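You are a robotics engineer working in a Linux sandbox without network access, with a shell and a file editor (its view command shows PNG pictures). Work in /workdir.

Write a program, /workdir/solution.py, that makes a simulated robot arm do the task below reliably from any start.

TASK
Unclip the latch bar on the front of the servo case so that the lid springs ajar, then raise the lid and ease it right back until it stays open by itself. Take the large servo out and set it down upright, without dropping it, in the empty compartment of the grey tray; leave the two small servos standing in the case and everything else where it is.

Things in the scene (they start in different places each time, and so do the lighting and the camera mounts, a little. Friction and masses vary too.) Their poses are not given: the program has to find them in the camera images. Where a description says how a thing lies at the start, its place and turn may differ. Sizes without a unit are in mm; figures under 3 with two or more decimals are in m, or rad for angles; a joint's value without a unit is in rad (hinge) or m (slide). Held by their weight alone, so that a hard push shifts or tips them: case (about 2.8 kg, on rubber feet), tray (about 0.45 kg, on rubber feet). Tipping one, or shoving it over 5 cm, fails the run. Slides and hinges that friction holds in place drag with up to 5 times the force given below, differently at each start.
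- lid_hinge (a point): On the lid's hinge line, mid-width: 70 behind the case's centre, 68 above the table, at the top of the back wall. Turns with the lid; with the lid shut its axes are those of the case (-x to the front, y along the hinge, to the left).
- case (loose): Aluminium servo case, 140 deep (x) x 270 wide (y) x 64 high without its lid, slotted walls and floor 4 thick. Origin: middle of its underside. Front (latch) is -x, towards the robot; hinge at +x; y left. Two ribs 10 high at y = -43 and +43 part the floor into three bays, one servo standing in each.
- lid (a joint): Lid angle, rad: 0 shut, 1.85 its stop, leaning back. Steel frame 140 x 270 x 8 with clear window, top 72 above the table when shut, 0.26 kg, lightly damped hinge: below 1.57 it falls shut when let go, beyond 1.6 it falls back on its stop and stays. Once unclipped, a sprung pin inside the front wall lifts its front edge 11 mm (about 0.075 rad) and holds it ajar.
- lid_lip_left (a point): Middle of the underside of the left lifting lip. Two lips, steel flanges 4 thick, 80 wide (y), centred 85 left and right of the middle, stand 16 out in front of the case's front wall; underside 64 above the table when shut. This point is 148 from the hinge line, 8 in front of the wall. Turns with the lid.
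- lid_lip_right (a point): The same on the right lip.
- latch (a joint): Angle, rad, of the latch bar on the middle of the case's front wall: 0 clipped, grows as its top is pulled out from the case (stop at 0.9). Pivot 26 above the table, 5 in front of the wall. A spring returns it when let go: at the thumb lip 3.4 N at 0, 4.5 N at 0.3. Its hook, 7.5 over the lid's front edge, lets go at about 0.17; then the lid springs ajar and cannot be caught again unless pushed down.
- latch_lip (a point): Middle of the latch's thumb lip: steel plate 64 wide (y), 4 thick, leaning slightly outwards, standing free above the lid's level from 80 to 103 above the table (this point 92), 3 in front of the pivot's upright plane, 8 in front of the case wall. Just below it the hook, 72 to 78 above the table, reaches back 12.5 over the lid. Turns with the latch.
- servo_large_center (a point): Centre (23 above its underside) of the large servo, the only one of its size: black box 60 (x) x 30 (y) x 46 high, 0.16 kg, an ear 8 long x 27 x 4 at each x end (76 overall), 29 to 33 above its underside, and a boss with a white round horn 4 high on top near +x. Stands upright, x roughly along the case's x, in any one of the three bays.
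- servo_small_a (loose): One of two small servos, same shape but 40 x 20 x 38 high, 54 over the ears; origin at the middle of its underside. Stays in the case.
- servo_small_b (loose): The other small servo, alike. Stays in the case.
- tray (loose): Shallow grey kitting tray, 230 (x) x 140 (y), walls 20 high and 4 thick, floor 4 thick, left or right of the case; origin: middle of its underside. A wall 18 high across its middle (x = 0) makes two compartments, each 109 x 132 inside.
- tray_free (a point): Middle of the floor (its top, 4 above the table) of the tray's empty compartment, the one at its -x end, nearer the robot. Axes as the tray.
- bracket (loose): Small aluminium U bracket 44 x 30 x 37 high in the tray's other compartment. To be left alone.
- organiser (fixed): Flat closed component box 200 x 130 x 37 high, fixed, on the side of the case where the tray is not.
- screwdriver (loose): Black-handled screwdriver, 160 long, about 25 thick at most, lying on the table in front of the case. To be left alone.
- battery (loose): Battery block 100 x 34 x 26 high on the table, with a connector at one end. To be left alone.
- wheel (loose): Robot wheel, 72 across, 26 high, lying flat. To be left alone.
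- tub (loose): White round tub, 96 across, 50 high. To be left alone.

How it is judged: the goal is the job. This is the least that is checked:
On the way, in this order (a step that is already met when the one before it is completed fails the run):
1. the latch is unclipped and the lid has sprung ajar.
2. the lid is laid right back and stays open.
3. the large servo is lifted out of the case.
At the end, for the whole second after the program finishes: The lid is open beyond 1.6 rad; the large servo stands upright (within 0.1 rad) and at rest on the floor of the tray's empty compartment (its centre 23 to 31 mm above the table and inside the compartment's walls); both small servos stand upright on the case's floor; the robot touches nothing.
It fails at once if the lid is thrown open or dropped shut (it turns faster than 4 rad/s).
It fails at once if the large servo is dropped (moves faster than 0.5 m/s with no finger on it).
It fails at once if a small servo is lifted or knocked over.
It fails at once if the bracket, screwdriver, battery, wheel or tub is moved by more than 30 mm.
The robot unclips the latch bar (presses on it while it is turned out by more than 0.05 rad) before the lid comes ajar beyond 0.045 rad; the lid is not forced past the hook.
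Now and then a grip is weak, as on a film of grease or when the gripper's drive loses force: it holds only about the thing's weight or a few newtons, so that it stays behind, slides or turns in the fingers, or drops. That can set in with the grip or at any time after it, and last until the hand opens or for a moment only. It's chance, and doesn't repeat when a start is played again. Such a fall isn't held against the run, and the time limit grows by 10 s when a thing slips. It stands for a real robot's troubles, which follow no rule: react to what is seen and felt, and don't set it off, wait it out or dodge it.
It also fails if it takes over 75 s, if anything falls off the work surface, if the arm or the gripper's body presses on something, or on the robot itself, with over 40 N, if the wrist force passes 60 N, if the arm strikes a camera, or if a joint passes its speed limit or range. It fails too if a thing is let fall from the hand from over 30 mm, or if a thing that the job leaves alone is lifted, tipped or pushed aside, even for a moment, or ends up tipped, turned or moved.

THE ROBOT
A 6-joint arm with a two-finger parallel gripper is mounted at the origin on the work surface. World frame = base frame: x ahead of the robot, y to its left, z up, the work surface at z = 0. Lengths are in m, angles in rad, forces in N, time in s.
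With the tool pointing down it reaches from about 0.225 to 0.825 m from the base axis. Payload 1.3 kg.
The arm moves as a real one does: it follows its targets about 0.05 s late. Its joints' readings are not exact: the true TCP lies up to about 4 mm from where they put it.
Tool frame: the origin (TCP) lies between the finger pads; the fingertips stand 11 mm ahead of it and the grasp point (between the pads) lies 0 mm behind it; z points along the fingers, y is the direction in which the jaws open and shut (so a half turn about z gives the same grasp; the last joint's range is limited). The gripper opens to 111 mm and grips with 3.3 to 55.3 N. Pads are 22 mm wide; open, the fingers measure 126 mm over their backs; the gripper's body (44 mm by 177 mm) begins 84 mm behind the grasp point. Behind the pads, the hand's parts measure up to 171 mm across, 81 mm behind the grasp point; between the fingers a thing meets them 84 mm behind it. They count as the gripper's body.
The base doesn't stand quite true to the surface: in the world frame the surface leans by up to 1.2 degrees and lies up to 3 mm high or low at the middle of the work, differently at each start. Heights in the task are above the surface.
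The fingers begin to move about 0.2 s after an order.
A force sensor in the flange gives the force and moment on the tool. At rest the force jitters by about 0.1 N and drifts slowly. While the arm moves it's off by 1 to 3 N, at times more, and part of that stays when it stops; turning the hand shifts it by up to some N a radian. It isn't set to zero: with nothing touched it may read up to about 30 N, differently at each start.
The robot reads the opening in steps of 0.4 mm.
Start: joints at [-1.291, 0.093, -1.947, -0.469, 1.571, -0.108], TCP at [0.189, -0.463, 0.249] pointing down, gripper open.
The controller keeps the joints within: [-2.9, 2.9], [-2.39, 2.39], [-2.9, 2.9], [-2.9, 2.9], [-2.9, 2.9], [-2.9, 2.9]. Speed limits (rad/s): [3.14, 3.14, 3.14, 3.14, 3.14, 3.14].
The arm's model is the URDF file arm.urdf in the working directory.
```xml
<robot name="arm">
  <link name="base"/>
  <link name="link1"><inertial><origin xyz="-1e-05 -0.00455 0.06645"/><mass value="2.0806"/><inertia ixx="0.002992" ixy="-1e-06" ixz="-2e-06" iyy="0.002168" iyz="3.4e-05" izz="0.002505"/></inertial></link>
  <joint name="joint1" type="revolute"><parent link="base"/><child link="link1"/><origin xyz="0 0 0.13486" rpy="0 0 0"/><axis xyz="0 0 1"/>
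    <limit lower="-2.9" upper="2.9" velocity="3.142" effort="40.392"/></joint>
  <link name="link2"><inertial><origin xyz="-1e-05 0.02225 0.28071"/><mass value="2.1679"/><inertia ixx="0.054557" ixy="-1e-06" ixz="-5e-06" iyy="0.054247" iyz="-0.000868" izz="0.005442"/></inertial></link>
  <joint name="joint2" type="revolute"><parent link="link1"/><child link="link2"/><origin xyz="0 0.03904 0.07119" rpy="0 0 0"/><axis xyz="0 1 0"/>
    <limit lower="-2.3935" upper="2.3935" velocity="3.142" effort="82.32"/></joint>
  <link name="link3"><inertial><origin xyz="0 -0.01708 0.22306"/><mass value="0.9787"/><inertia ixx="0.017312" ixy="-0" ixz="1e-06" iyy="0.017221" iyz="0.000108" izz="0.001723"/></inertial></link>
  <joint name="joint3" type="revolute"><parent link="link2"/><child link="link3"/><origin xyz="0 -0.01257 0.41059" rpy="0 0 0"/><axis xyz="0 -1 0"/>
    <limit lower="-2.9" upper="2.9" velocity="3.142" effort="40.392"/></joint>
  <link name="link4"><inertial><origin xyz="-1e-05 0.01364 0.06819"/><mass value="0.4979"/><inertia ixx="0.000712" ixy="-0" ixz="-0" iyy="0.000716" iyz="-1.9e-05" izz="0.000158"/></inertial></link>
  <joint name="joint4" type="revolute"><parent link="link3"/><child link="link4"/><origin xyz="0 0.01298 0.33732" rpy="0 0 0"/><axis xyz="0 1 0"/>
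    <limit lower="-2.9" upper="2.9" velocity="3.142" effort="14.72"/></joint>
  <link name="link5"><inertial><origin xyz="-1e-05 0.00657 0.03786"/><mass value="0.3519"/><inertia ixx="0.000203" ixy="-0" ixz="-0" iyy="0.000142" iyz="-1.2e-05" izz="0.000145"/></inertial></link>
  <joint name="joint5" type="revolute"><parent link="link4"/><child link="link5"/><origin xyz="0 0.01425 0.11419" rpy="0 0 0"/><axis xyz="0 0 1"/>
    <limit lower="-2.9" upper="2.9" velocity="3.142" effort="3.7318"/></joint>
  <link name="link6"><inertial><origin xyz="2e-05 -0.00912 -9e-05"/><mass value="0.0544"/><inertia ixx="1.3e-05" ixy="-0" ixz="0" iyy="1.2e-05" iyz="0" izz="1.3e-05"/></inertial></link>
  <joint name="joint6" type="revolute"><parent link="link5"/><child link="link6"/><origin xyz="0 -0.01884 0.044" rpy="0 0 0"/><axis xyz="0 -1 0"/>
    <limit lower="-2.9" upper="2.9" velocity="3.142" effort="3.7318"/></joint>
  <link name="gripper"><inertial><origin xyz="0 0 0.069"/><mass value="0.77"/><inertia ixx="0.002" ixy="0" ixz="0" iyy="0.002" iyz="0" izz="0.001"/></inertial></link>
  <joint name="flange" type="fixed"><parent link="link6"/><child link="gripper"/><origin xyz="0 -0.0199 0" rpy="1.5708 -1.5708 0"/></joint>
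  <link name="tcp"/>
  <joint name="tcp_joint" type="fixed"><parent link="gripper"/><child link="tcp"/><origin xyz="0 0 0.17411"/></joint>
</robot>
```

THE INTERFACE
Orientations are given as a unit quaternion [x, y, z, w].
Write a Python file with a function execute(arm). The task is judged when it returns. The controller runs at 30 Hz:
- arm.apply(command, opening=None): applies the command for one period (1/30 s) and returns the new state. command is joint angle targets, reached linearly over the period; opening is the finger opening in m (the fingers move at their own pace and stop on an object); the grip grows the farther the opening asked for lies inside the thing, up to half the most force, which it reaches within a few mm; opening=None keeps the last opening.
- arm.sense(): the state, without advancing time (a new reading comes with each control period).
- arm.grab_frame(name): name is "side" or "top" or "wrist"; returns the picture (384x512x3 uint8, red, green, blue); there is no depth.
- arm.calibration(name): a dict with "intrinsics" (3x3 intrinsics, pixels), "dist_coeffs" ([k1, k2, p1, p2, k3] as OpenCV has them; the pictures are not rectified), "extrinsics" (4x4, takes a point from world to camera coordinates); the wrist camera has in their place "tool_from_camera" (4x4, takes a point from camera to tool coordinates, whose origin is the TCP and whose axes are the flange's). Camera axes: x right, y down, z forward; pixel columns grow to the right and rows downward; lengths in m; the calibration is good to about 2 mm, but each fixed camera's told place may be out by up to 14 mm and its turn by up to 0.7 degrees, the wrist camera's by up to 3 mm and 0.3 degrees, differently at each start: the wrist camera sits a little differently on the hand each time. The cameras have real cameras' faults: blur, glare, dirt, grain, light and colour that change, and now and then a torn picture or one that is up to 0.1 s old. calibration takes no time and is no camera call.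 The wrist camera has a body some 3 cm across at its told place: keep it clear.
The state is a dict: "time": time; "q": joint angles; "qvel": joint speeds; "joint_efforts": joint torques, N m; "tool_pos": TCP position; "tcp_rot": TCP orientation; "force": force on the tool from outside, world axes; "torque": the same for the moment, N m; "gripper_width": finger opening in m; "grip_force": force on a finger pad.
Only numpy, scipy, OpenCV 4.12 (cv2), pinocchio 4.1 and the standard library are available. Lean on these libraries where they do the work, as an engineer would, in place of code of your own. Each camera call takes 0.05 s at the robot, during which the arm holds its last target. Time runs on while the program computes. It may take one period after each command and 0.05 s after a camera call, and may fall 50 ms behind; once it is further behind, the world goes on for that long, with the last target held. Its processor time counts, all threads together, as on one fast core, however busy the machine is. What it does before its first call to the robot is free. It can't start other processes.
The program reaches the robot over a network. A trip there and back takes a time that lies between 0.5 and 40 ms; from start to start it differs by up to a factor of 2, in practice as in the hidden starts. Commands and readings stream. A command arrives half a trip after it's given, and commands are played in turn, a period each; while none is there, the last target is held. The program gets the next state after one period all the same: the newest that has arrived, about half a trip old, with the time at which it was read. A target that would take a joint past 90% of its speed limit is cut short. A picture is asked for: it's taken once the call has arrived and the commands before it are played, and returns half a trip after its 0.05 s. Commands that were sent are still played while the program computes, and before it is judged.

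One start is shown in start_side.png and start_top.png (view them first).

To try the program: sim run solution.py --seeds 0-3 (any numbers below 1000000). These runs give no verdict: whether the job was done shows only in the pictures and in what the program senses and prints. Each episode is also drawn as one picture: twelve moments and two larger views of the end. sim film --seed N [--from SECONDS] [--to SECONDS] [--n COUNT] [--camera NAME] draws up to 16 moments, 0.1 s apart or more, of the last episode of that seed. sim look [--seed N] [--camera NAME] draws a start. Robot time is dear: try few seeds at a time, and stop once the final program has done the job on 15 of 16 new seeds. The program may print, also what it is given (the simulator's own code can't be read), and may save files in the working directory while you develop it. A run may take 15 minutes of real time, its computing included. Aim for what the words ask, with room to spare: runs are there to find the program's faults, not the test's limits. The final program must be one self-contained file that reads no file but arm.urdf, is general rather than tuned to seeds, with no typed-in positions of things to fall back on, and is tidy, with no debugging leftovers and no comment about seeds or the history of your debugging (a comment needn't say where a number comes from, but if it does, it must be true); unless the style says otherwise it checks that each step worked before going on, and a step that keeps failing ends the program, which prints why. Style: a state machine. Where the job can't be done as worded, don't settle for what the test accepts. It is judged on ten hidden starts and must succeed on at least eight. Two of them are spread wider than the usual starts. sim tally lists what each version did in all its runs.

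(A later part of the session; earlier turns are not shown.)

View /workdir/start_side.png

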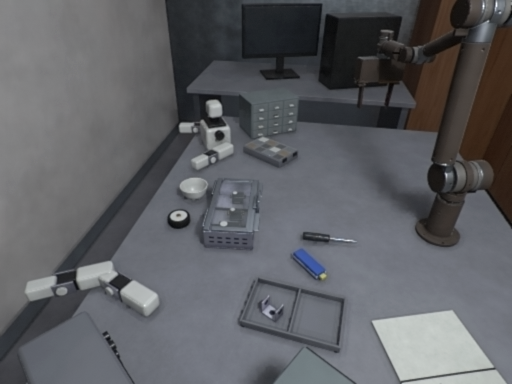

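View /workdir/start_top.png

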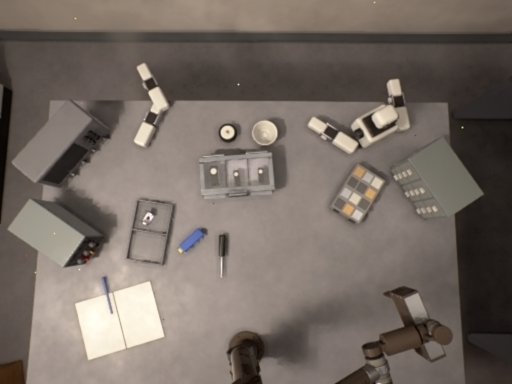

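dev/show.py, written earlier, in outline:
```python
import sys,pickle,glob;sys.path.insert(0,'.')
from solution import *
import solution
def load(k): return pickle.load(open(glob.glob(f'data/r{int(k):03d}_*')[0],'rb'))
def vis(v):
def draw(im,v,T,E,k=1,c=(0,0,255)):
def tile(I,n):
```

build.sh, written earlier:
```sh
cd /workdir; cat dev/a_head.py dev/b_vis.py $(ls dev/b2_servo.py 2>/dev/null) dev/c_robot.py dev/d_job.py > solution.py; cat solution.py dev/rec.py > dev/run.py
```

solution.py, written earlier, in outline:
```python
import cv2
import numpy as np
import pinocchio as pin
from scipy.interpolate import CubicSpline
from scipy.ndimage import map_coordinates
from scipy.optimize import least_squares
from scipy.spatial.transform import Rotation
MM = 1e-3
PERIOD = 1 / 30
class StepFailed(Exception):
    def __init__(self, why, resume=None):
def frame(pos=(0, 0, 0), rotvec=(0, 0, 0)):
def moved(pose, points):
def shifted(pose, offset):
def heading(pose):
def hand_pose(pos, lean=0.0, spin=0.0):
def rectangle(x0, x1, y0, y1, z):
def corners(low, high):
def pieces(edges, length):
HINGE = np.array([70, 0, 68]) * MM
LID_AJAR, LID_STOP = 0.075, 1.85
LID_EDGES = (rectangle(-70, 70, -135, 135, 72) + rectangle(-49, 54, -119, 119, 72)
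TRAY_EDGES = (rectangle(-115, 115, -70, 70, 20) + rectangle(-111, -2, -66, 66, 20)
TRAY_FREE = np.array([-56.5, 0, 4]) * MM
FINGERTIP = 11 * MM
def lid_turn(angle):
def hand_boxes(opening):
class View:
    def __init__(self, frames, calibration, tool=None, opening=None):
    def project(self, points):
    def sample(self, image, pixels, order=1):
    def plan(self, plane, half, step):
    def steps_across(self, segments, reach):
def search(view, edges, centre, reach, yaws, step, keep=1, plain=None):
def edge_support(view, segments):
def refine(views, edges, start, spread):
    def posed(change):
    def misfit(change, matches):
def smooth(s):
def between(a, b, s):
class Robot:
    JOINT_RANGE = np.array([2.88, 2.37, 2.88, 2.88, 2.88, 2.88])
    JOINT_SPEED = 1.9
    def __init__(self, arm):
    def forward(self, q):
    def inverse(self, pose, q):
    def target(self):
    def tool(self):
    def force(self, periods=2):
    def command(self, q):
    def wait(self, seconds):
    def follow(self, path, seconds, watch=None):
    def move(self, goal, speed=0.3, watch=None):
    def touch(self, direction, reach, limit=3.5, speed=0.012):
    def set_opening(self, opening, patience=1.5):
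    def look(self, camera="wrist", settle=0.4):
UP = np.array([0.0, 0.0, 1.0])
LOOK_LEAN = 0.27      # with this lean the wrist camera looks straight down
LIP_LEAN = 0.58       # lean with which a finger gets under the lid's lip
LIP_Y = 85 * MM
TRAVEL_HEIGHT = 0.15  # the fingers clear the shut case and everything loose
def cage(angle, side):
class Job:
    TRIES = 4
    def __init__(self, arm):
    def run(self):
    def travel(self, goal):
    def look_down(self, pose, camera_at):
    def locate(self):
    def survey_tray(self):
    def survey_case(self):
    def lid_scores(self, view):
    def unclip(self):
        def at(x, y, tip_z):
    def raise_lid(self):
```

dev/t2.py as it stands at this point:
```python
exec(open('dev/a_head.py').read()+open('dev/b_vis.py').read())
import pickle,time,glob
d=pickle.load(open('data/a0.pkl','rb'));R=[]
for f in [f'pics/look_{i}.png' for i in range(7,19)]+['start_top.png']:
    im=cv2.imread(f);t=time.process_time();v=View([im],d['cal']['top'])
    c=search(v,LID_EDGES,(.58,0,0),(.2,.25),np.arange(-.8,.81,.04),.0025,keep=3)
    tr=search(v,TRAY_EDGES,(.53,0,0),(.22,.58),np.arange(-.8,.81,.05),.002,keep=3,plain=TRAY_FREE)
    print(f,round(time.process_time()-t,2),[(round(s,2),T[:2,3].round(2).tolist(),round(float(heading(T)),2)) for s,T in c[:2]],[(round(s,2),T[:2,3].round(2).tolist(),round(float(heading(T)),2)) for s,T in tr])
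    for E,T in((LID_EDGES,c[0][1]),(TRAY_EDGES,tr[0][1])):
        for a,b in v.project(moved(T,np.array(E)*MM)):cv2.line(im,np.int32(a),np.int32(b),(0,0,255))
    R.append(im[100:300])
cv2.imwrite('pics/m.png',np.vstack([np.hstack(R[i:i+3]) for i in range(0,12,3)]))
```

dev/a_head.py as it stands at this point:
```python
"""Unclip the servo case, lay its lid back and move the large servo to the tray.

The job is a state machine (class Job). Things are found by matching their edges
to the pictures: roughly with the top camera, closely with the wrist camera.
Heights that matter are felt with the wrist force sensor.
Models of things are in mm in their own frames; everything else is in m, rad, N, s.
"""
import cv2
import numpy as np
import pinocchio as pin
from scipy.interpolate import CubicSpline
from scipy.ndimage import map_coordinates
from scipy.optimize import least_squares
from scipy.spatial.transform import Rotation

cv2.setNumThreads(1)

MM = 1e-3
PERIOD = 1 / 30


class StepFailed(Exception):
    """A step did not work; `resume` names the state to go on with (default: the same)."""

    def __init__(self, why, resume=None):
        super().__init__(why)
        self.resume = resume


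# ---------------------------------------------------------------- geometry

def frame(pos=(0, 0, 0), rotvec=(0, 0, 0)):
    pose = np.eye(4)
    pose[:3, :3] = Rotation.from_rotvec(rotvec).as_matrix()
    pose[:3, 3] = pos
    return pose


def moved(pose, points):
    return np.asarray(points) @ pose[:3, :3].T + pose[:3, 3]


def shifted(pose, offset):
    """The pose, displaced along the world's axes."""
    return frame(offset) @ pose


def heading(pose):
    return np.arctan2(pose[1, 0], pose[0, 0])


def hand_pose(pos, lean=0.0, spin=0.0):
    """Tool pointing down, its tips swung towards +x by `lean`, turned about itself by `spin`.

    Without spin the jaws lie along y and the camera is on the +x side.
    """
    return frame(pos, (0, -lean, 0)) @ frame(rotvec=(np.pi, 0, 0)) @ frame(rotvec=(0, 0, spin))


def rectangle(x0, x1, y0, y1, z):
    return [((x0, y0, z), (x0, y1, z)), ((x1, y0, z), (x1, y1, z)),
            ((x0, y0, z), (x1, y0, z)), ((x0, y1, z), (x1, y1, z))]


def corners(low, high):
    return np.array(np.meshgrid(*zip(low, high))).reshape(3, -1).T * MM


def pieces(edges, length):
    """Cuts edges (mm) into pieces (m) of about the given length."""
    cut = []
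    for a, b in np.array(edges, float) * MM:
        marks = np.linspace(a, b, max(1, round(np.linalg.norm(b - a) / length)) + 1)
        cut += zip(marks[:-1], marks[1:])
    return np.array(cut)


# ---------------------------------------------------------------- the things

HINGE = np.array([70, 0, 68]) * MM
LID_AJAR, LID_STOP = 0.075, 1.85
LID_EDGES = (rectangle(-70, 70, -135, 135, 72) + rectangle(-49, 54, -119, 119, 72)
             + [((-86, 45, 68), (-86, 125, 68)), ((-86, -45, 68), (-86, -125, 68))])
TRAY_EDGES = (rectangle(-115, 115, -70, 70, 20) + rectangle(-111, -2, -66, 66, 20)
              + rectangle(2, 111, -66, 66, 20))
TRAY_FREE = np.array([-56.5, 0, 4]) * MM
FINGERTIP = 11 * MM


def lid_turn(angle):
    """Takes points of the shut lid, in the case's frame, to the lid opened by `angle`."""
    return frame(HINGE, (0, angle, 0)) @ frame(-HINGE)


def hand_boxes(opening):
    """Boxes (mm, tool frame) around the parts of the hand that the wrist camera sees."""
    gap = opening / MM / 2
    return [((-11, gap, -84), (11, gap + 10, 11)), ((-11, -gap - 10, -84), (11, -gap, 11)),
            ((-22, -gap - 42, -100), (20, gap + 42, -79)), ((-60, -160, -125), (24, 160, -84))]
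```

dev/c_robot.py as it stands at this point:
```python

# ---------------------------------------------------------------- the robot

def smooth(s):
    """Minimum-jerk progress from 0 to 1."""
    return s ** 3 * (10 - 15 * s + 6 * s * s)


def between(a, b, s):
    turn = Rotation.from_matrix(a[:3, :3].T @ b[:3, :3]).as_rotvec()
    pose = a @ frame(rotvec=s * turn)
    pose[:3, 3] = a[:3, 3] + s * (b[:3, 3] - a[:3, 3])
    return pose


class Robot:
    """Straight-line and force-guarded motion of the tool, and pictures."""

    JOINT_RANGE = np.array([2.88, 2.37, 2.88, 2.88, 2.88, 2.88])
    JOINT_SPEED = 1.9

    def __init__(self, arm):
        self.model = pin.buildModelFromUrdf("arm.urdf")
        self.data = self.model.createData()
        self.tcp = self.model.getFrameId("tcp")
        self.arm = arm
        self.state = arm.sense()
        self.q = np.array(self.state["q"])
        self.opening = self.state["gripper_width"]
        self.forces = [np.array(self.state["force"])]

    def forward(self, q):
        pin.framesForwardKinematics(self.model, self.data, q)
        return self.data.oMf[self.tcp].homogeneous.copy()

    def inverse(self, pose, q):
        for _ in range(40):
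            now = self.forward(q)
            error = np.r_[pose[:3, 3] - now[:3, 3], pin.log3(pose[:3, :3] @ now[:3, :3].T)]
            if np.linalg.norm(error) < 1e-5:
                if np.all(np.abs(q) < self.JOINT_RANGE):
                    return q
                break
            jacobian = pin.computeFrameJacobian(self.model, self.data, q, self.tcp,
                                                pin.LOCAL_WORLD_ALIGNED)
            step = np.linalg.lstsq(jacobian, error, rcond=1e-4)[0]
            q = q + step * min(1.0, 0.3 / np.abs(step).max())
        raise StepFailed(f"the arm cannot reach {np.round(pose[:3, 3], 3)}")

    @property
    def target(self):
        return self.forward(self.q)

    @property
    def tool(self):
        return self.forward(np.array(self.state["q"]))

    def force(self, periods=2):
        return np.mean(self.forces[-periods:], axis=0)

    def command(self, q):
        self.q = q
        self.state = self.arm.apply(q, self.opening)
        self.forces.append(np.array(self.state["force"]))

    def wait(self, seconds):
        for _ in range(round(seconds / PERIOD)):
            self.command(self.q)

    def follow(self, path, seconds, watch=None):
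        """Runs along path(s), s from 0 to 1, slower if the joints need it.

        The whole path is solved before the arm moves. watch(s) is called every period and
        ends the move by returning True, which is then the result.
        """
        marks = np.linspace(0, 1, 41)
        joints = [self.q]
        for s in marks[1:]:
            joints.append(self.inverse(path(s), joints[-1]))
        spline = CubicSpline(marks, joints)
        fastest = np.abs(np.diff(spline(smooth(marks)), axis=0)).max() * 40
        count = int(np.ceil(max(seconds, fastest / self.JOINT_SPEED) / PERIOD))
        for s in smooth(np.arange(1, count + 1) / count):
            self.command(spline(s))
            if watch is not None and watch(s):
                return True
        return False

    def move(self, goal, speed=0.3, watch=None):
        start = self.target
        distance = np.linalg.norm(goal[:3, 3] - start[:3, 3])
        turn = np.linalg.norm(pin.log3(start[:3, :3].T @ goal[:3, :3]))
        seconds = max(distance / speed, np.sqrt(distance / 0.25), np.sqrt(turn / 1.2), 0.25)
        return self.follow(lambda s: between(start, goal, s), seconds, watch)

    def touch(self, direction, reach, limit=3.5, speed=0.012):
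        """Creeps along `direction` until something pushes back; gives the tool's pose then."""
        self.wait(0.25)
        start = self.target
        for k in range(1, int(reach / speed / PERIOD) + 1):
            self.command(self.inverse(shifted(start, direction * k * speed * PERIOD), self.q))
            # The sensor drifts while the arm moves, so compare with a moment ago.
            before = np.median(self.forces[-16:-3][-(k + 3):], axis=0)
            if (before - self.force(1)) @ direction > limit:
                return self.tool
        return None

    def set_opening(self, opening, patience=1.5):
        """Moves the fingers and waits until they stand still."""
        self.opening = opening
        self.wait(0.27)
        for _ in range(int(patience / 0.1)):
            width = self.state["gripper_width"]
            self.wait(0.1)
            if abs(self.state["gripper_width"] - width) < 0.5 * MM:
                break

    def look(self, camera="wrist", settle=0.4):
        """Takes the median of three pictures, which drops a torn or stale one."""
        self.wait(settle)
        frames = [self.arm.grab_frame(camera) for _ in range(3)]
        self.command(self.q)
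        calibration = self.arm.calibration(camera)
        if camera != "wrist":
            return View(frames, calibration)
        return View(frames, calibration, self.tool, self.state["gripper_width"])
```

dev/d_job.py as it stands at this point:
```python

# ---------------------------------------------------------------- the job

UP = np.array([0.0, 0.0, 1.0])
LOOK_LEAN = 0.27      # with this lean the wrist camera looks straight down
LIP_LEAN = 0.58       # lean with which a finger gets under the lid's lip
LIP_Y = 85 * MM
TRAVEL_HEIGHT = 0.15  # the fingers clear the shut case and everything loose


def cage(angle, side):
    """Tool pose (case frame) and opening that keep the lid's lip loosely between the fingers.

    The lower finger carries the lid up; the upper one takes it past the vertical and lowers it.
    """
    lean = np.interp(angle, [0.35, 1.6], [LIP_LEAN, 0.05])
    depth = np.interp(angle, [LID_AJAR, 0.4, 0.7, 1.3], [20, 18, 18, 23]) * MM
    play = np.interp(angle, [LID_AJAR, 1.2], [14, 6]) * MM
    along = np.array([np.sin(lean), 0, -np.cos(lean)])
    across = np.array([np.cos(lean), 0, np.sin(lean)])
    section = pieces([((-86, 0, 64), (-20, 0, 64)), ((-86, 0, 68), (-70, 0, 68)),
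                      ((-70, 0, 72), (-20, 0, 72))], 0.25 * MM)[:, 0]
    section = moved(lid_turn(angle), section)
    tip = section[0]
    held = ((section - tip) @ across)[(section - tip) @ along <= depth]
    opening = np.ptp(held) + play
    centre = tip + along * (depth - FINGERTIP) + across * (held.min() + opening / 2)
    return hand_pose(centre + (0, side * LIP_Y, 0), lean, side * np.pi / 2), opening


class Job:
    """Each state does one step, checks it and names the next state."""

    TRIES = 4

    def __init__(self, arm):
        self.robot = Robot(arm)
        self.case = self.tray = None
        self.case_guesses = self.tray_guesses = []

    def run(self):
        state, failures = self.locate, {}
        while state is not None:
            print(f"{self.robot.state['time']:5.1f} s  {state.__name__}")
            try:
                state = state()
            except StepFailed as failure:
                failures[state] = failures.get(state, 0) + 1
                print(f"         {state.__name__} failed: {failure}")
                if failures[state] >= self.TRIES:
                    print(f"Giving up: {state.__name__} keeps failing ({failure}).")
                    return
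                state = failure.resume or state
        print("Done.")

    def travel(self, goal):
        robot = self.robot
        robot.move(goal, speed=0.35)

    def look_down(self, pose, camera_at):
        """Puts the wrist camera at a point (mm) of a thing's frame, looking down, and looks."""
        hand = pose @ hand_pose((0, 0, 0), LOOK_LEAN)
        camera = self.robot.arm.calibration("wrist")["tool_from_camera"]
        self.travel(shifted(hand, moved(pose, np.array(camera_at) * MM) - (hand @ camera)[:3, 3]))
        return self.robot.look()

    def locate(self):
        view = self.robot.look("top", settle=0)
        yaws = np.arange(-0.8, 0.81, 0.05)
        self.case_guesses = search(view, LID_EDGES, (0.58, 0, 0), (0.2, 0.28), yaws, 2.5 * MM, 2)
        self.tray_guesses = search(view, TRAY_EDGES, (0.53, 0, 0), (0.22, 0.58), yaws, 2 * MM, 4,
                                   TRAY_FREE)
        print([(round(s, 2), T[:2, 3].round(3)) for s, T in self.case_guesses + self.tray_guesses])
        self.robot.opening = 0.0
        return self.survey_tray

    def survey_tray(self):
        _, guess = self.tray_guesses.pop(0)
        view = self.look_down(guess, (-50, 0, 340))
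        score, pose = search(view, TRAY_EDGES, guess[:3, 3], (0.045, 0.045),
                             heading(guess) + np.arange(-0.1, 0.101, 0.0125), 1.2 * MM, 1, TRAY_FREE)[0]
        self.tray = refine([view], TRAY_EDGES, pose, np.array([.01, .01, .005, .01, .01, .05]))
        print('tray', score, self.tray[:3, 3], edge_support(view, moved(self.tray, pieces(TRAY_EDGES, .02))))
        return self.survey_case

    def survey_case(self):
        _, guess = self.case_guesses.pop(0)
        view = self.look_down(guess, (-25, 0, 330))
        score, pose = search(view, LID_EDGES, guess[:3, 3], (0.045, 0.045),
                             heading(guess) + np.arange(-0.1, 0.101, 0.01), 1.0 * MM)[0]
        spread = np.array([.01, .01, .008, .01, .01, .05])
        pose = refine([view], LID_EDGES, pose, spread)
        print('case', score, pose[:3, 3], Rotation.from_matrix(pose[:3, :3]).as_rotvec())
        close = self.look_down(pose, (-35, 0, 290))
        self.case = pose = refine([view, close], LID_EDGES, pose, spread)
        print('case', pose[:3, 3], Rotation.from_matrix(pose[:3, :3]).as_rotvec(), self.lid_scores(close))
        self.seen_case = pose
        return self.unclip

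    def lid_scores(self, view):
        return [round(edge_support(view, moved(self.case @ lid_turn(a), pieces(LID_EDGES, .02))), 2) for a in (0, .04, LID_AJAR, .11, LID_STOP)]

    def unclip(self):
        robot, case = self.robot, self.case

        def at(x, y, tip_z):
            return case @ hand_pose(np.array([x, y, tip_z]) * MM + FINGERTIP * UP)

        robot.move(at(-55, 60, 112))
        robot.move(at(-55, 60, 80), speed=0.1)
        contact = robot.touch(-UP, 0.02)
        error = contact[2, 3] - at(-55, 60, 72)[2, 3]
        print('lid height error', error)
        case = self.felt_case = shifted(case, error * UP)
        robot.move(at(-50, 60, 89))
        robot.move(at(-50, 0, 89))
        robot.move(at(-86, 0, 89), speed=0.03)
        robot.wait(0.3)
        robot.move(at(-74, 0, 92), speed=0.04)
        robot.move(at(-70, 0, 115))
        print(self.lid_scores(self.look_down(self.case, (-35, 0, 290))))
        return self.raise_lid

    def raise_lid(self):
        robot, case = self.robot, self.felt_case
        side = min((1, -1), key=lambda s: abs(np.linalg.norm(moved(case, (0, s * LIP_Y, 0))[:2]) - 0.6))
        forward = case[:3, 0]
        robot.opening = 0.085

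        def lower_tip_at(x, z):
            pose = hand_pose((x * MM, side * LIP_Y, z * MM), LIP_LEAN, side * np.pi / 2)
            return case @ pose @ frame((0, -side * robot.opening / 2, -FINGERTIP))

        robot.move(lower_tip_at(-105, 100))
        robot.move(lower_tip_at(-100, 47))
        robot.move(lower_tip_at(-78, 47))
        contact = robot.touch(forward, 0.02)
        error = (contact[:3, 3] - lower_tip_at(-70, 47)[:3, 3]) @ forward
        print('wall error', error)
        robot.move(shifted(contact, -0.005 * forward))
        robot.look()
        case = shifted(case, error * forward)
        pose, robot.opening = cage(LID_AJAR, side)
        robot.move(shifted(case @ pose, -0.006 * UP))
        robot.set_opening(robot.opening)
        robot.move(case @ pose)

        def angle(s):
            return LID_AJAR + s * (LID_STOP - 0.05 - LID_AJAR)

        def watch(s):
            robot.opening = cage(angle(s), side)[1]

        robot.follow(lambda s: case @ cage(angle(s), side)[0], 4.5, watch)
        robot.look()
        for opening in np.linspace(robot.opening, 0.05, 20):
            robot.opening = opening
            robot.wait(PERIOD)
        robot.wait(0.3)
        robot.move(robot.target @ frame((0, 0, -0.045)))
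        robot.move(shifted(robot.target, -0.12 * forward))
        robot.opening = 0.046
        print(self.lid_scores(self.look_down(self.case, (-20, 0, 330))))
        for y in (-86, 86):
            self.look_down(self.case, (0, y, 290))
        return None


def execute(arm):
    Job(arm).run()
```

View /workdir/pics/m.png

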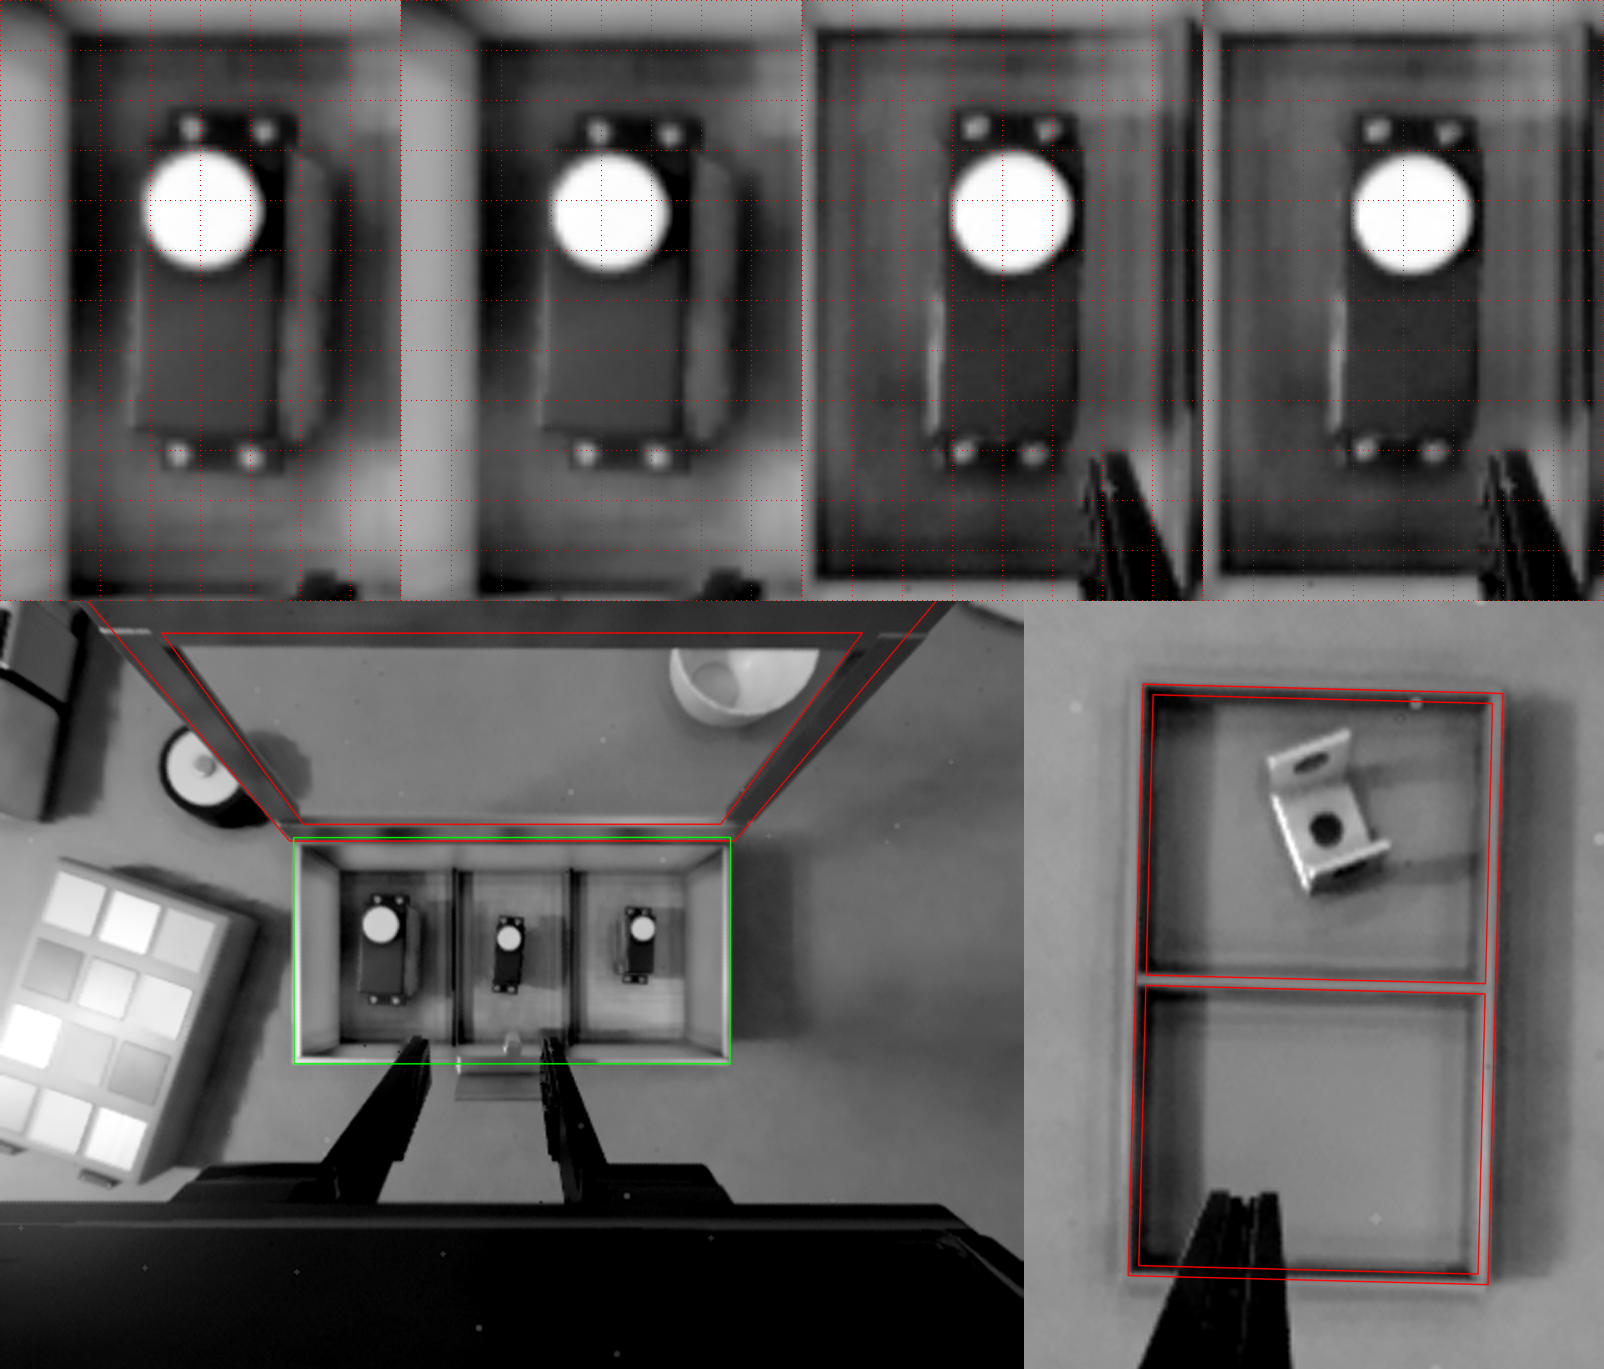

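```bash
cd /workdir; python - <<'E'
s=open('dev/a_head.py').read()
s=s.replace('''FINGERTIP = 11 * MM
''','''# The large servo, with its origin in the middle of its underside.
HORN = np.array([16.5, 0, 50]) * MM
HORN_RADIUS = 11.7 * MM
HORN_RIM = [HORN / MM + HORN_RADIUS / MM * np.array([np.cos(a), np.sin(a), 0])
            for a in np.linspace(0, 2 * np.pi, 13)]
SERVO_EDGES = (rectangle(-30, 30, -15, 15, 46) + list(zip(HORN_RIM, HORN_RIM[1:]))
               + [((x, -13.5, 33), (x, 13.5, 33)) for x in (-38, 38)])
FINGERTIP = 11 * MM
''')
s=s.replace('''TRAY_EDGES =''','''OPEN_EDGES = rectangle(-70, 70, -135, 135, 64) + rectangle(-49, 54, -119, 119, 64)
TRAY_EDGES =''')
open('dev/a_head.py','w').write(s)
E
cat > dev/b2_servo.py <<'E'

def find_horn(view, floor, reach):
    """The likeliest large white horn within `reach` of a pose on the floor: (contrast, point)."""
    step = 0.75 * MM
    rim = int(0.016 / step)
    half = np.int32(np.array(reach) / step)
    plane = floor @ frame((0, 0, HORN[2]))
    image, valid = view.plan(plane, half + rim, step)
    image = cv2.GaussianBlur(image, (0, 0), 1.0)

    def ring(source, radius):
        angles = np.linspace(0, 2 * np.pi, 12, endpoint=False)
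        cells = np.int32(np.round(np.c_[np.cos(angles), np.sin(angles)] * radius / step)) + rim
        return np.array([source[i:i + 2 * half[0] + 1, j:j + 2 * half[1] + 1] for i, j in cells])

    inside = np.minimum(ring(image, HORN_RADIUS - 2.2 * MM), ring(image, 4 * MM))
    contrast = np.sort(inside - ring(image, HORN_RADIUS + 2.2 * MM), axis=0)[:6].mean(axis=0)
    _, best, _, (j, i) = cv2.minMaxLoc(contrast * ring(valid, 0)[0])
    return best, moved(plane, ((i - half[0]) * step, (j - half[1]) * step, 0))


def find_standing_servo(view, floor, reach):
    """Pose of the large servo standing within `reach` of a pose on the floor, or None."""
    contrast, horn = find_horn(view, floor, reach)
    print('horn', round(contrast, 2), horn)
    if contrast < 0.25:
        return None
    outline = pieces(SERVO_EDGES[:4] + SERVO_EDGES[-2:], 0.015)
    top = np.array([(x, y, 46) for x in range(-27, 2, 4) for y in range(-12, 13, 4)]) * MM
    level = floor.copy()
    level[:3, 3] = horn
    poses = [level @ frame(rotvec=(0, 0, yaw)) @ frame(-HORN) for yaw in np.arange(-np.pi, np.pi, 0.04)]

    def likeness(pose):
        shade = view.sample(view.log, view.project(moved(pose, top)))
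        return edge_support(view, moved(pose, outline)) - 0.5 * shade.mean() - shade.std()

    return refine([view], SERVO_EDGES, max(poses, key=likeness),
                  np.array([0.003, 0.003, 0.001, 0.003, 0.003, 0.05]))

E
cat > dev/t4.py <<'E'
import sys;sys.path.insert(0,'dev')
from show import *
L=load(2);C=L['job']['case'];I=[]
for k in (-3,-2,-1,3):
  v=View(*L['views'][k][:4]);S=find_standing_servo(v,C@frame((0,0,.004)),(.06,.125));print((np.linalg.inv(C)@S)[:3,3],heading(S)-heading(C))
  a=cv2.resize(vis(v),None,fx=2,fy=2,interpolation=2);draw(a,v,S,SERVO_EDGES,2);I.append(a[150:550])
  for ang,E in((LID_STOP,OPEN_EDGES),(LID_AJAR,LID_EDGES)):
    P=refine([v],E,C@lid_turn(ang),np.array([.001,.001,.001,.005,.01,.005]));print('   ',ang,edge_support(v,moved(P,pieces(E,.02))))
cv2.imwrite('pics/m.png',tile(I,2))
E
sh dev/build.sh; python dev/t4.py
```

View /workdir/pics/m.png

```text
horn 0.92 [0.61637717 0.14389129 0.05813874]
[0.00104561 0.08451585 0.00379945] -0.022362143496789805
    1.85 0.6586536765098572
    0.075 0.5344235897064209
horn 0.45 [0.61711043 0.1437339  0.05814638]
[0.01560142 0.06834116 0.00372964] 1.410025988470999
    1.85 0.6299050450325012
    0.075 0.4731323719024658
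horn 1.04 [0.61564392 0.14404869 0.0581311 ]
[0.00054591 0.08382323 0.00398477] 0.01573688146620955
    1.85 0.6430332064628601
    0.075 0.5002795457839966
horn 0.68 [0.61564392 0.14404869 0.0581311 ]
[0.00089273 0.08470648 0.00363816] -0.017819511650493752
    1.85 0.45971089601516724
    0.075 0.6555977463722229
```

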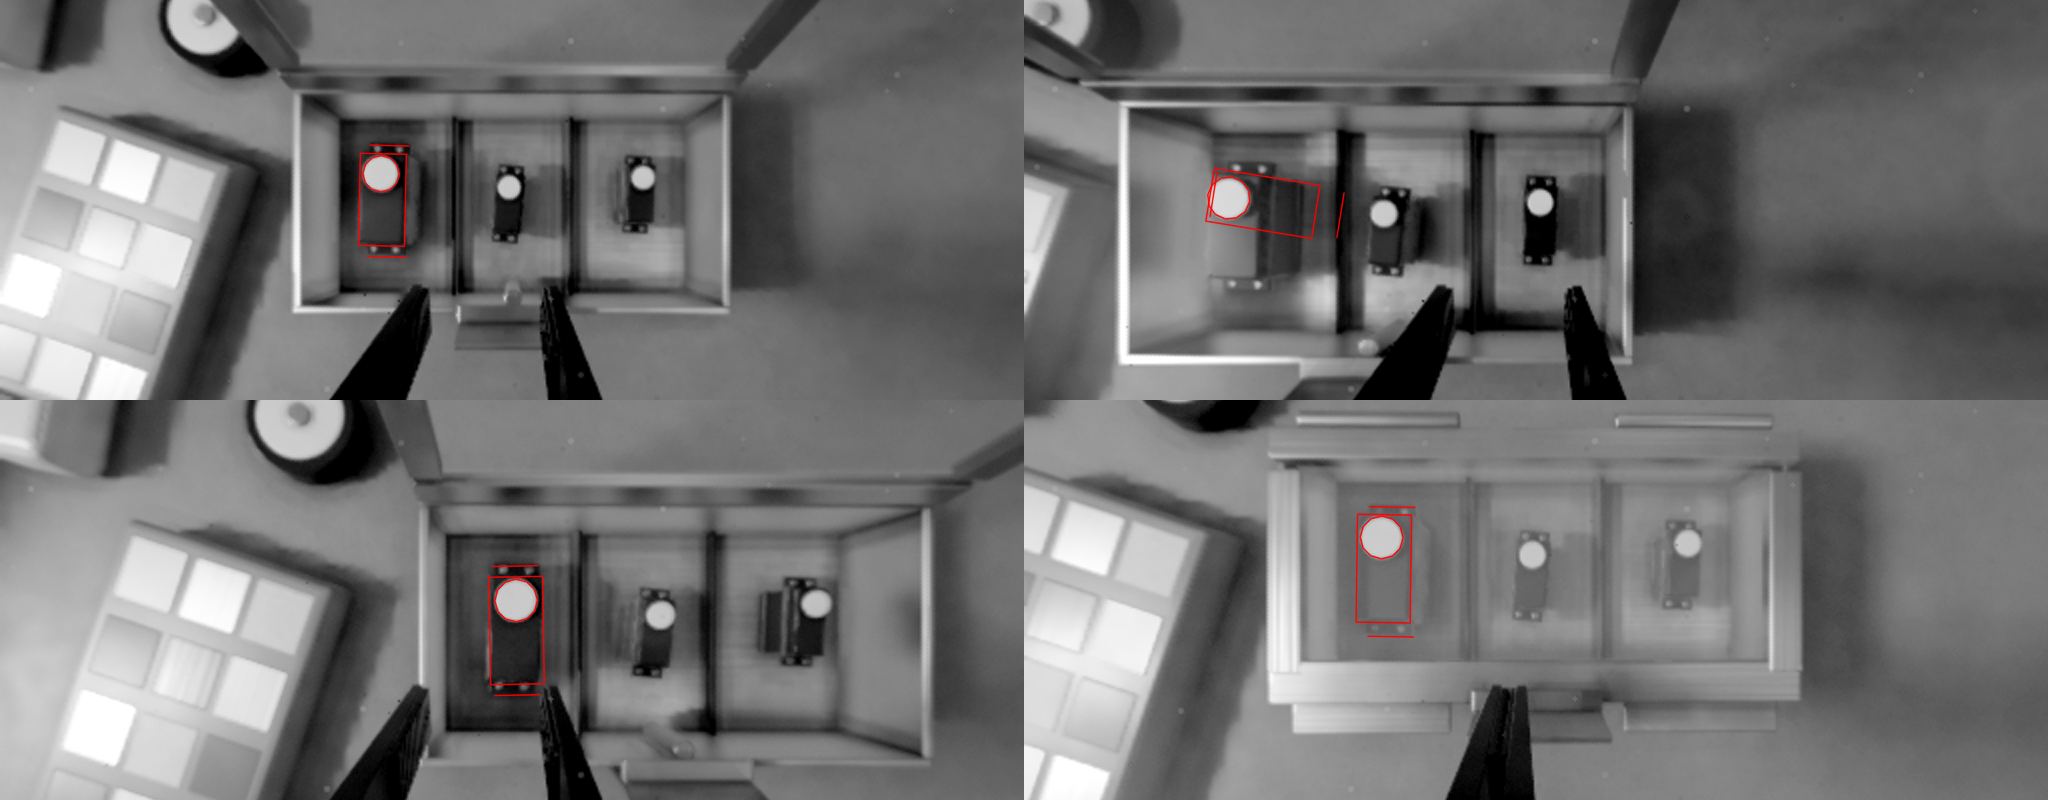

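```bash
cd /workdir; python - <<'E'
s=open('dev/a_head.py').read()
s=s.replace('''FINGERTIP = 11 * MM
''','''SCREWS = corners((-34, -8, 33.5), (34, 8, 33.5))[::2]
FINGERTIP = 11 * MM
''')
s=s.replace('''OPEN_EDGES = rectangle(-70, 70, -135, 135, 64) + rectangle(-49, 54, -119, 119, 64)
''','''# The edges that tell the lid's angles apart: those away from the hinge and the case's rim.
LID_FRONT = LID_EDGES[-2:] + [((-49, -119, 72), (-49, 119, 72))] + [
    ((-49, y, 72), (0, y, 72)) for y in (-119, 119)]
LID_SIDES = [((-49, y, z), (45, y, z)) for y, z in ((-135, 64), (135, 64), (-119, 72), (119, 72))]
''')
open('dev/a_head.py','w').write(s)
s=open('dev/b2_servo.py').read()
s=s.replace('''        return edge_support(view, moved(pose, outline)) - 0.5 * shade.mean() - shade.std()
''','''        spots = view.sample(view.log, view.project(moved(pose, SCREWS[:, None] + around)))
        screws = np.clip(spots[:, 0] - spots[:, 1:].mean(axis=1), 0, 0.2).mean()
        return edge_support(view, moved(pose, outline)) + 3 * screws - 0.2 * shade.mean() - shade.std()
''').replace('''    level = floor.copy()
''','''    around = np.array([(0, 0, 0), (3, 3, 0), (3, -3, 0), (-3, 3, 0), (-3, -3, 0)]) * MM
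    level = floor.copy()
''').replace("np.arange(-np.pi, np.pi, 0.04)","np.arange(-turn, turn, 0.03)").replace("def find_standing_servo(view, floor, reach)","def find_standing_servo(view, floor, reach, turn=np.pi)")
open('dev/b2_servo.py','w').write(s)
s=open('dev/t4.py').read()
s=s.replace("(LID_STOP,OPEN_EDGES),(LID_AJAR,LID_EDGES)","(LID_STOP,LID_SIDES),(LID_AJAR,LID_FRONT),(0,LID_FRONT)").replace("edge_support(v,moved(P,pieces(E,.02)))","edge_support(v,moved(P,pieces(E,.02))),edge_support(v,moved(C@lid_turn(ang),pieces(E,.02)))").replace("-1,3)","-1,3,2)")
open('dev/t4.py','w').write(s)

s=open('dev/c_robot.py').read()
s=s.replace("np.sqrt(distance / 0.25), np.sqrt(turn / 1.2), 0.25)","np.sqrt(distance / 0.16), np.sqrt(turn / 1.0), 0.25)")
s=s.replace('''    def follow(self''','''    def settle(self, within=1.5 * MM):
        """Waits, a second at most, for the arm to catch up with its target."""
        calm = 0
        for _ in range(30):
            self.command(self.q)
            calm = calm + 1 if np.linalg.norm((self.tool - self.target)[:3, 3]) < within else 0
            if calm == 3:
                return

    def follow(self''')
s=s.replace('''camera="wrist", settle=0.4)''','''camera="wrist")''').replace("        self.wait(settle)\n","        self.settle(2 * MM)\n        self.wait(0.1)\n")
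open('dev/c_robot.py','w').write(s)

s=open('dev/d_job.py').read()
s=s.replace('look("top", settle=0)','look("top")')
s=s.replace("[0.35, 1.6], [LIP_LEAN, 0.05]","[0.8, 1.6], [LIP_LEAN, 0.05]").replace("[LID_AJAR, 0.4, 0.7, 1.3], [20, 18, 18, 23]","[LID_AJAR, 0.7, 0.95, 1.4], [21, 17, 17, 23]")
s=s.replace("[round(edge_support(view, moved(self.case @ lid_turn(a), pieces(LID_EDGES, .02))), 2) for a in (0, .04, LID_AJAR, .11, LID_STOP)]","[round(edge_support(view, moved(self.case @ lid_turn(a), pieces(LID_FRONT, .02))), 2) for a in (0, .04, LID_AJAR, .11)], [round(edge_support(view, moved(self.case @ lid_turn(a), pieces(LID_SIDES, .02))), 2) for a in (1.7,1.8,1.85,1.9)]")
s=s.replace("        robot.look()\n","")
s=s.replace("        robot.move(at(-86, 0, 89), speed=0.03)","        robot.settle()\n        robot.move(at(-86, 0, 89), speed=0.03)")
a=s.index("        robot.opening = 0.046\n");b=s.index("def execute")
s=s[:a]+'''        robot.opening = 0.06
        view = self.look_down(self.case, (-20, 0, 330))
        print(self.lid_scores(view))
        self.servo = find_standing_servo(view, self.case @ frame((0, 0, 0.004)), (0.06, 0.125), 0.7)
        return self.pick

    def pick(self):
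        robot = self.robot
        view = self.look_down(self.servo, (0, 0, 290))
        self.servo = servo = find_standing_servo(view, self.servo @ frame((HORN[0], 0, 0)), (0.015, 0.015), 0.5)
        servo[2, 3] += self.felt_case[2, 3] - self.case[2, 3]
        print('servo', (np.linalg.inv(self.case) @ servo)[:3, 3], heading(servo) - heading(self.case))
        grasp = servo @ hand_pose((0, 0, 0.027), LOOK_LEAN)
        robot.opening = 0.05
        robot.move(shifted(grasp, 0.05 * UP))
        robot.settle()
        robot.move(grasp, speed=0.07)
        robot.settle()
        robot.set_opening(0.02)
        print('grip', robot.state["gripper_width"], robot.state["grip_force"])
        robot.look()
        robot.move(shifted(grasp, 0.075 * UP), speed=0.08)
        robot.look()
        goal = self.tray @ frame(TRAY_FREE) @ hand_pose((0, 0, 0.027), LOOK_LEAN)
        above = goal.copy()
        above[2, 3] = robot.target[2, 3]
        robot.move(above, speed=0.18)
        robot.move(shifted(goal, 0.022 * UP), speed=0.1)
        robot.look()
        contact = robot.touch(-UP, 0.04, speed=0.015)
        print('floor error', contact[2, 3] - goal[2, 3], robot.state["gripper_width"], robot.state["grip_force"])
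        robot.move(contact)
        robot.set_opening(0.055)
        robot.move(shifted(contact, 0.07 * UP), speed=0.1)
        floor = self.tray @ frame(TRAY_FREE)
        view = self.look_down(floor, (0, 0, 290))
        servo = find_standing_servo(view, floor, (0.05, 0.06))
        print('placed', (np.linalg.inv(floor) @ servo)[:3, 3], heading(servo) - heading(floor))
        return None


'''+s[b:]
open('dev/d_job.py','w').write(s)
E
sh dev/build.sh; python dev/t4.py; python -c "from solution import *;print(SCREWS)"; sim run dev/run.py --seeds 3-6
```

```text
horn 0.92 [0.61637717 0.14389129 0.05813874]
[0.00107453 0.08456123 0.00379567] -0.02279211198487535
    1.85 0.6870380640029907 0.4339701235294342
    0.075 0.48654812574386597 0.349437415599823
    0 0.48966819047927856 0.3325205445289612
horn 0.45 [0.61711043 0.1437339  0.05814638]
[ 0.00209216  0.09168143 -0.00482045] -0.05787168304725715
    1.85 0.7121725678443909 0.4895423650741577
    0.075 0.5467616319656372 0.5186988711357117
    0 0.571451723575592 0.454794317483902
horn 1.04 [0.61564392 0.14404869 0.0581311 ]
[0.00054591 0.08382323 0.00398477] 0.01573688267641088
    1.85 0.6821479797363281 0.6611353158950806
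    0.075 0.5979875326156616 0.5871953964233398
    0 0.6080033183097839 0.5344411134719849
horn 0.68 [0.61564392 0.14404869 0.0581311 ]
[0.00087987 0.08468956 0.00362688] -0.015124226691393933
    1.85 0.39465412497520447 0.34057965874671936
    0.075 0.6980159282684326 0.5762704014778137
    0 0.6857882142066956 0.6672305464744568
horn 0.64 [0.61637717 0.14389129 0.05813874]
[0.00150074 0.08388099 0.00370173] -0.011443768904730839
    1.85 0.2799695134162903 0.28552985191345215
    0.075 0.6941010355949402 0.497420072555542
    0 0.6962353587150574 0.6951412558555603
[[-0.034  -0.008   0.0335]
 [ 0.034  -0.008   0.0335]
 [-0.034   0.008   0.0335]
 [ 0.034   0.008   0.0335]]
seed 3: ran (43.82 s, 1.07 s of it while the program computed)
  peaks (forces smoothed over 0.04 s; joint_speed as a share of its limit): {'wrist_N': 10.06, 'joint_speed': 0.61}
  printed:
      0.0 s  locate
    [(0.61, array([ 0.573, -0.01 ])), (0.5, array([ 0.563, -0.103])), (0.63, array([ 0.502, -0.36 ])), (0.37, array([0.56 , 0.372])), (0.36, array([0.525, 0.195])), (0.36, array([ 0.383, -0.333]))]
      1.2 s  survey_tray
    tray 0.7360528111457825 [ 0.502  -0.3487 -0.011 ] 0.5938587784767151
      3.9 s  survey_case
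    case 0.6575429439544678 [ 0.5742 -0.0033  0.0023] [ 0.0003 -0.0176  0.0376]
    case [ 0.5737 -0.0036  0.0019] [-0.0046 -0.0167  0.0366] ([0.69, 0.67, 0.61, 0.58], [0.17, 0.16, 0.18, 0.17])
      7.3 s  unclip
    lid height error -0.0014431886402831995
    ([0.62, 0.71, 0.74, 0.7], [0.17, 0.17, 0.17, 0.17])
     14.7 s  raise_lid
    wall error 0.0006675260532479761
    ([0.37, 0.35, 0.34, 0.44], [0.43, 0.67, 0.51, 0.35])
    horn 1.19 [ 0.5918 -0.0912  0.0565]
     29.1 s  pick
    horn 1.11 [ 0.5924 -0.0916  0.0562]
    servo [ 0.0001 -0.0865 -0.0008] -0.12203352844359146
    grip 0.029904 27.619565427303314
    floor error 0.004874173529407281 0.029904 27.616101801395416
    horn 1.18 [ 0.463  -0.3415  0.0427]
    placed [ 0.0003 -0.0008  0.0004] 0.024636038285004658
    Done.
    data/r003_2805.pkl
seed 4: ran (45.58 s, 1.08 s of it while the program computed)
  peaks (forces smoothed over 0.04 s; joint_speed as a share of its limit): {'wrist_N': 7.7, 'joint_speed': 0.71}
  printed:
      0.0 s  locate
    [(0.56, array([0.622, 0.082])), (0.46, array([ 0.61 , -0.017])), (0.6, array([ 0.515, -0.368])), (0.37, array([0.384, 0.302])), (0.37, array([ 0.399, -0.345])), (0.34, array([0.489, 0.34 ]))]
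      1.4 s  survey_tray
    tray 0.7685021162033081 [ 0.5272 -0.3776 -0.0033] 0.5913838744163513
      4.0 s  survey_case
    case 0.6264227628707886 [0.6346 0.0772 0.0036] [ 0.0023  0.0061 -0.2164]
    case [0.6349 0.0776 0.0036] [-0.0014  0.0073 -0.2108] ([0.73, 0.7, 0.62, 0.54], [0.24, 0.27, 0.26, 0.23])
      8.0 s  unclip
    lid height error 0.0012545449903523798
    ([0.63, 0.67, 0.71, 0.7], [0.23, 0.26, 0.24, 0.23])
     15.3 s  raise_lid
    wall error -0.0009994353670010573
    ([0.37, 0.38, 0.4, 0.47], [0.39, 0.57, 0.71, 0.47])
    horn 0.94 [0.6734 0.1554 0.0573]
     29.6 s  pick
    horn 1.04 [0.6736 0.1561 0.0572]
    servo [0.0049 0.0836 0.0044] 0.058471224127923244
    grip 0.029904 27.60590225458145
    floor error -0.0028132786074623536 0.019936 1.8439513986584188
    horn 0.02 [ 0.4351 -0.4078  0.0519]
    Traceback (most recent call last):
      File "/workdir/dev/run.py", line 651, in execute
        try: job.run()
             ~~~~~~~^^
      File "/workdir/dev/run.py", line 478, in run
        state = state()
      File "/workdir/dev/run.py", line 630, in pick
        print('placed', (np.linalg.inv(floor) @ servo)[:3, 3], heading(servo) - heading(floor))
                         ~~~~~~~~~~~~~~~~~~~~~^~~~~~~
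    ValueError: matmul: Input operand 1 does not have enough dimensions (has 0, gufunc core with signature (n?,k),(k,m?)->(n?,m?) requires 1)
    data/r006_5317.pkl
seed 5: ran (43.89 s, 1.15 s of it while the program computed)
  peaks (forces smoothed over 0.04 s; joint_speed as a share of its limit): {'wrist_N': 9.11, 'joint_speed': 0.64}
  printed:
      0.0 s  locate
    [(0.54, array([0.517, 0.127])), (0.44, array([0.529, 0.2  ])), (0.7, array([0.549, 0.413])), (0.45, array([0.44 , 0.447])), (0.39, array([0.749, 0.573])), (0.38, array([ 0.436, -0.322]))]
      1.2 s  survey_tray
    tray 0.7636493444442749 [0.5475 0.411  0.0049] 0.6375115513801575
      5.7 s  survey_case
    case 0.5879603624343872 [0.5202 0.1252 0.0049] [ 0.0096  0.019  -0.1131]
    case [0.5202 0.1246 0.0047] [ 0.0119  0.0204 -0.1135] ([0.69, 0.67, 0.58, 0.5], [0.17, 0.2, 0.2, 0.18])
      8.8 s  unclip
    lid height error -0.0010916037954568358
    ([0.61, 0.66, 0.71, 0.69], [0.19, 0.18, 0.16, 0.16])
     15.9 s  raise_lid
    wall error -0.0024949710686926934
    ([0.35, 0.34, 0.35, 0.42], [0.45, 0.67, 0.54, 0.39])
    horn 1.35 [0.5327 0.1249 0.0585]
     29.9 s  pick
    horn 1.32 [0.5322 0.1257 0.0577]
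    servo [-0.0054  0.0026  0.0017] 0.016690080685510825
    grip 0.029904 27.64229714870453
    floor error 0.004051642322409468 0.029904 27.64214962720871
    horn 1.46 [0.5112 0.4213 0.0589]
    placed [ 0.0026  0.0004 -0.0002] -0.014023742064175004
    Done.
    data/r005_1258.pkl
seed 6: ran (46.23 s, 1.26 s of it while the program computed)
  peaks (forces smoothed over 0.04 s; joint_speed as a share of its limit): {'wrist_N': 8.51, 'joint_speed': 0.64}
  printed:
      0.0 s  locate
    [(0.56, array([ 0.593, -0.046])), (0.41, array([ 0.609, -0.134])), (0.67, array([0.521, 0.375])), (0.42, array([0.408, 0.386])), (0.39, array([ 0.56 , -0.459])), (0.35, array([ 0.447, -0.473]))]
      0.5 s  survey_tray
    tray 0.7084885835647583 [0.5289 0.3792 0.004 ] 0.6100485324859619
      4.8 s  survey_case
    case 0.539523720741272 [ 0.5931 -0.059   0.0073] [ 0.0014  0.0005 -0.0635]
    case [ 0.5922 -0.0588  0.007 ] [ 0.0017  0.0109 -0.0627] ([0.68, 0.63, 0.56, 0.48], [0.35, 0.35, 0.36, 0.36])
      8.4 s  unclip
    lid height error -0.0019028450861610646
    ([0.6, 0.65, 0.66, 0.64], [0.33, 0.34, 0.37, 0.36])
     15.7 s  raise_lid
    wall error 0.0017122881336394604
    ([0.48, 0.38, 0.35, 0.35], [0.35, 0.43, 0.33, 0.38])
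    horn 0.7 [0.6092 0.046  0.061 ]
     30.1 s  pick
    horn 0.5 [0.6095 0.0454 0.0605]
    servo [-0.0059  0.1043  0.0006] 0.036756292642743216
    grip 0.029904 27.62678861618042
    floor error 0.0043838255426123796 0.029904 27.623951733112335
    horn 0.38 [0.4914 0.3838 0.0574]
    placed [ 0.0029  0.0005 -0.0001] 0.008497552689249122
    Done.
    data/r004_2351.pkl
seed 3 drawn, picture: /workdir/pics/film_8_3.png
seed 4 drawn, picture: /workdir/pics/film_8_4.png
seed 5 drawn, picture: /workdir/pics/film_8_5.png
seed 6 drawn, picture: /workdir/pics/film_8_6.png
4 run
```

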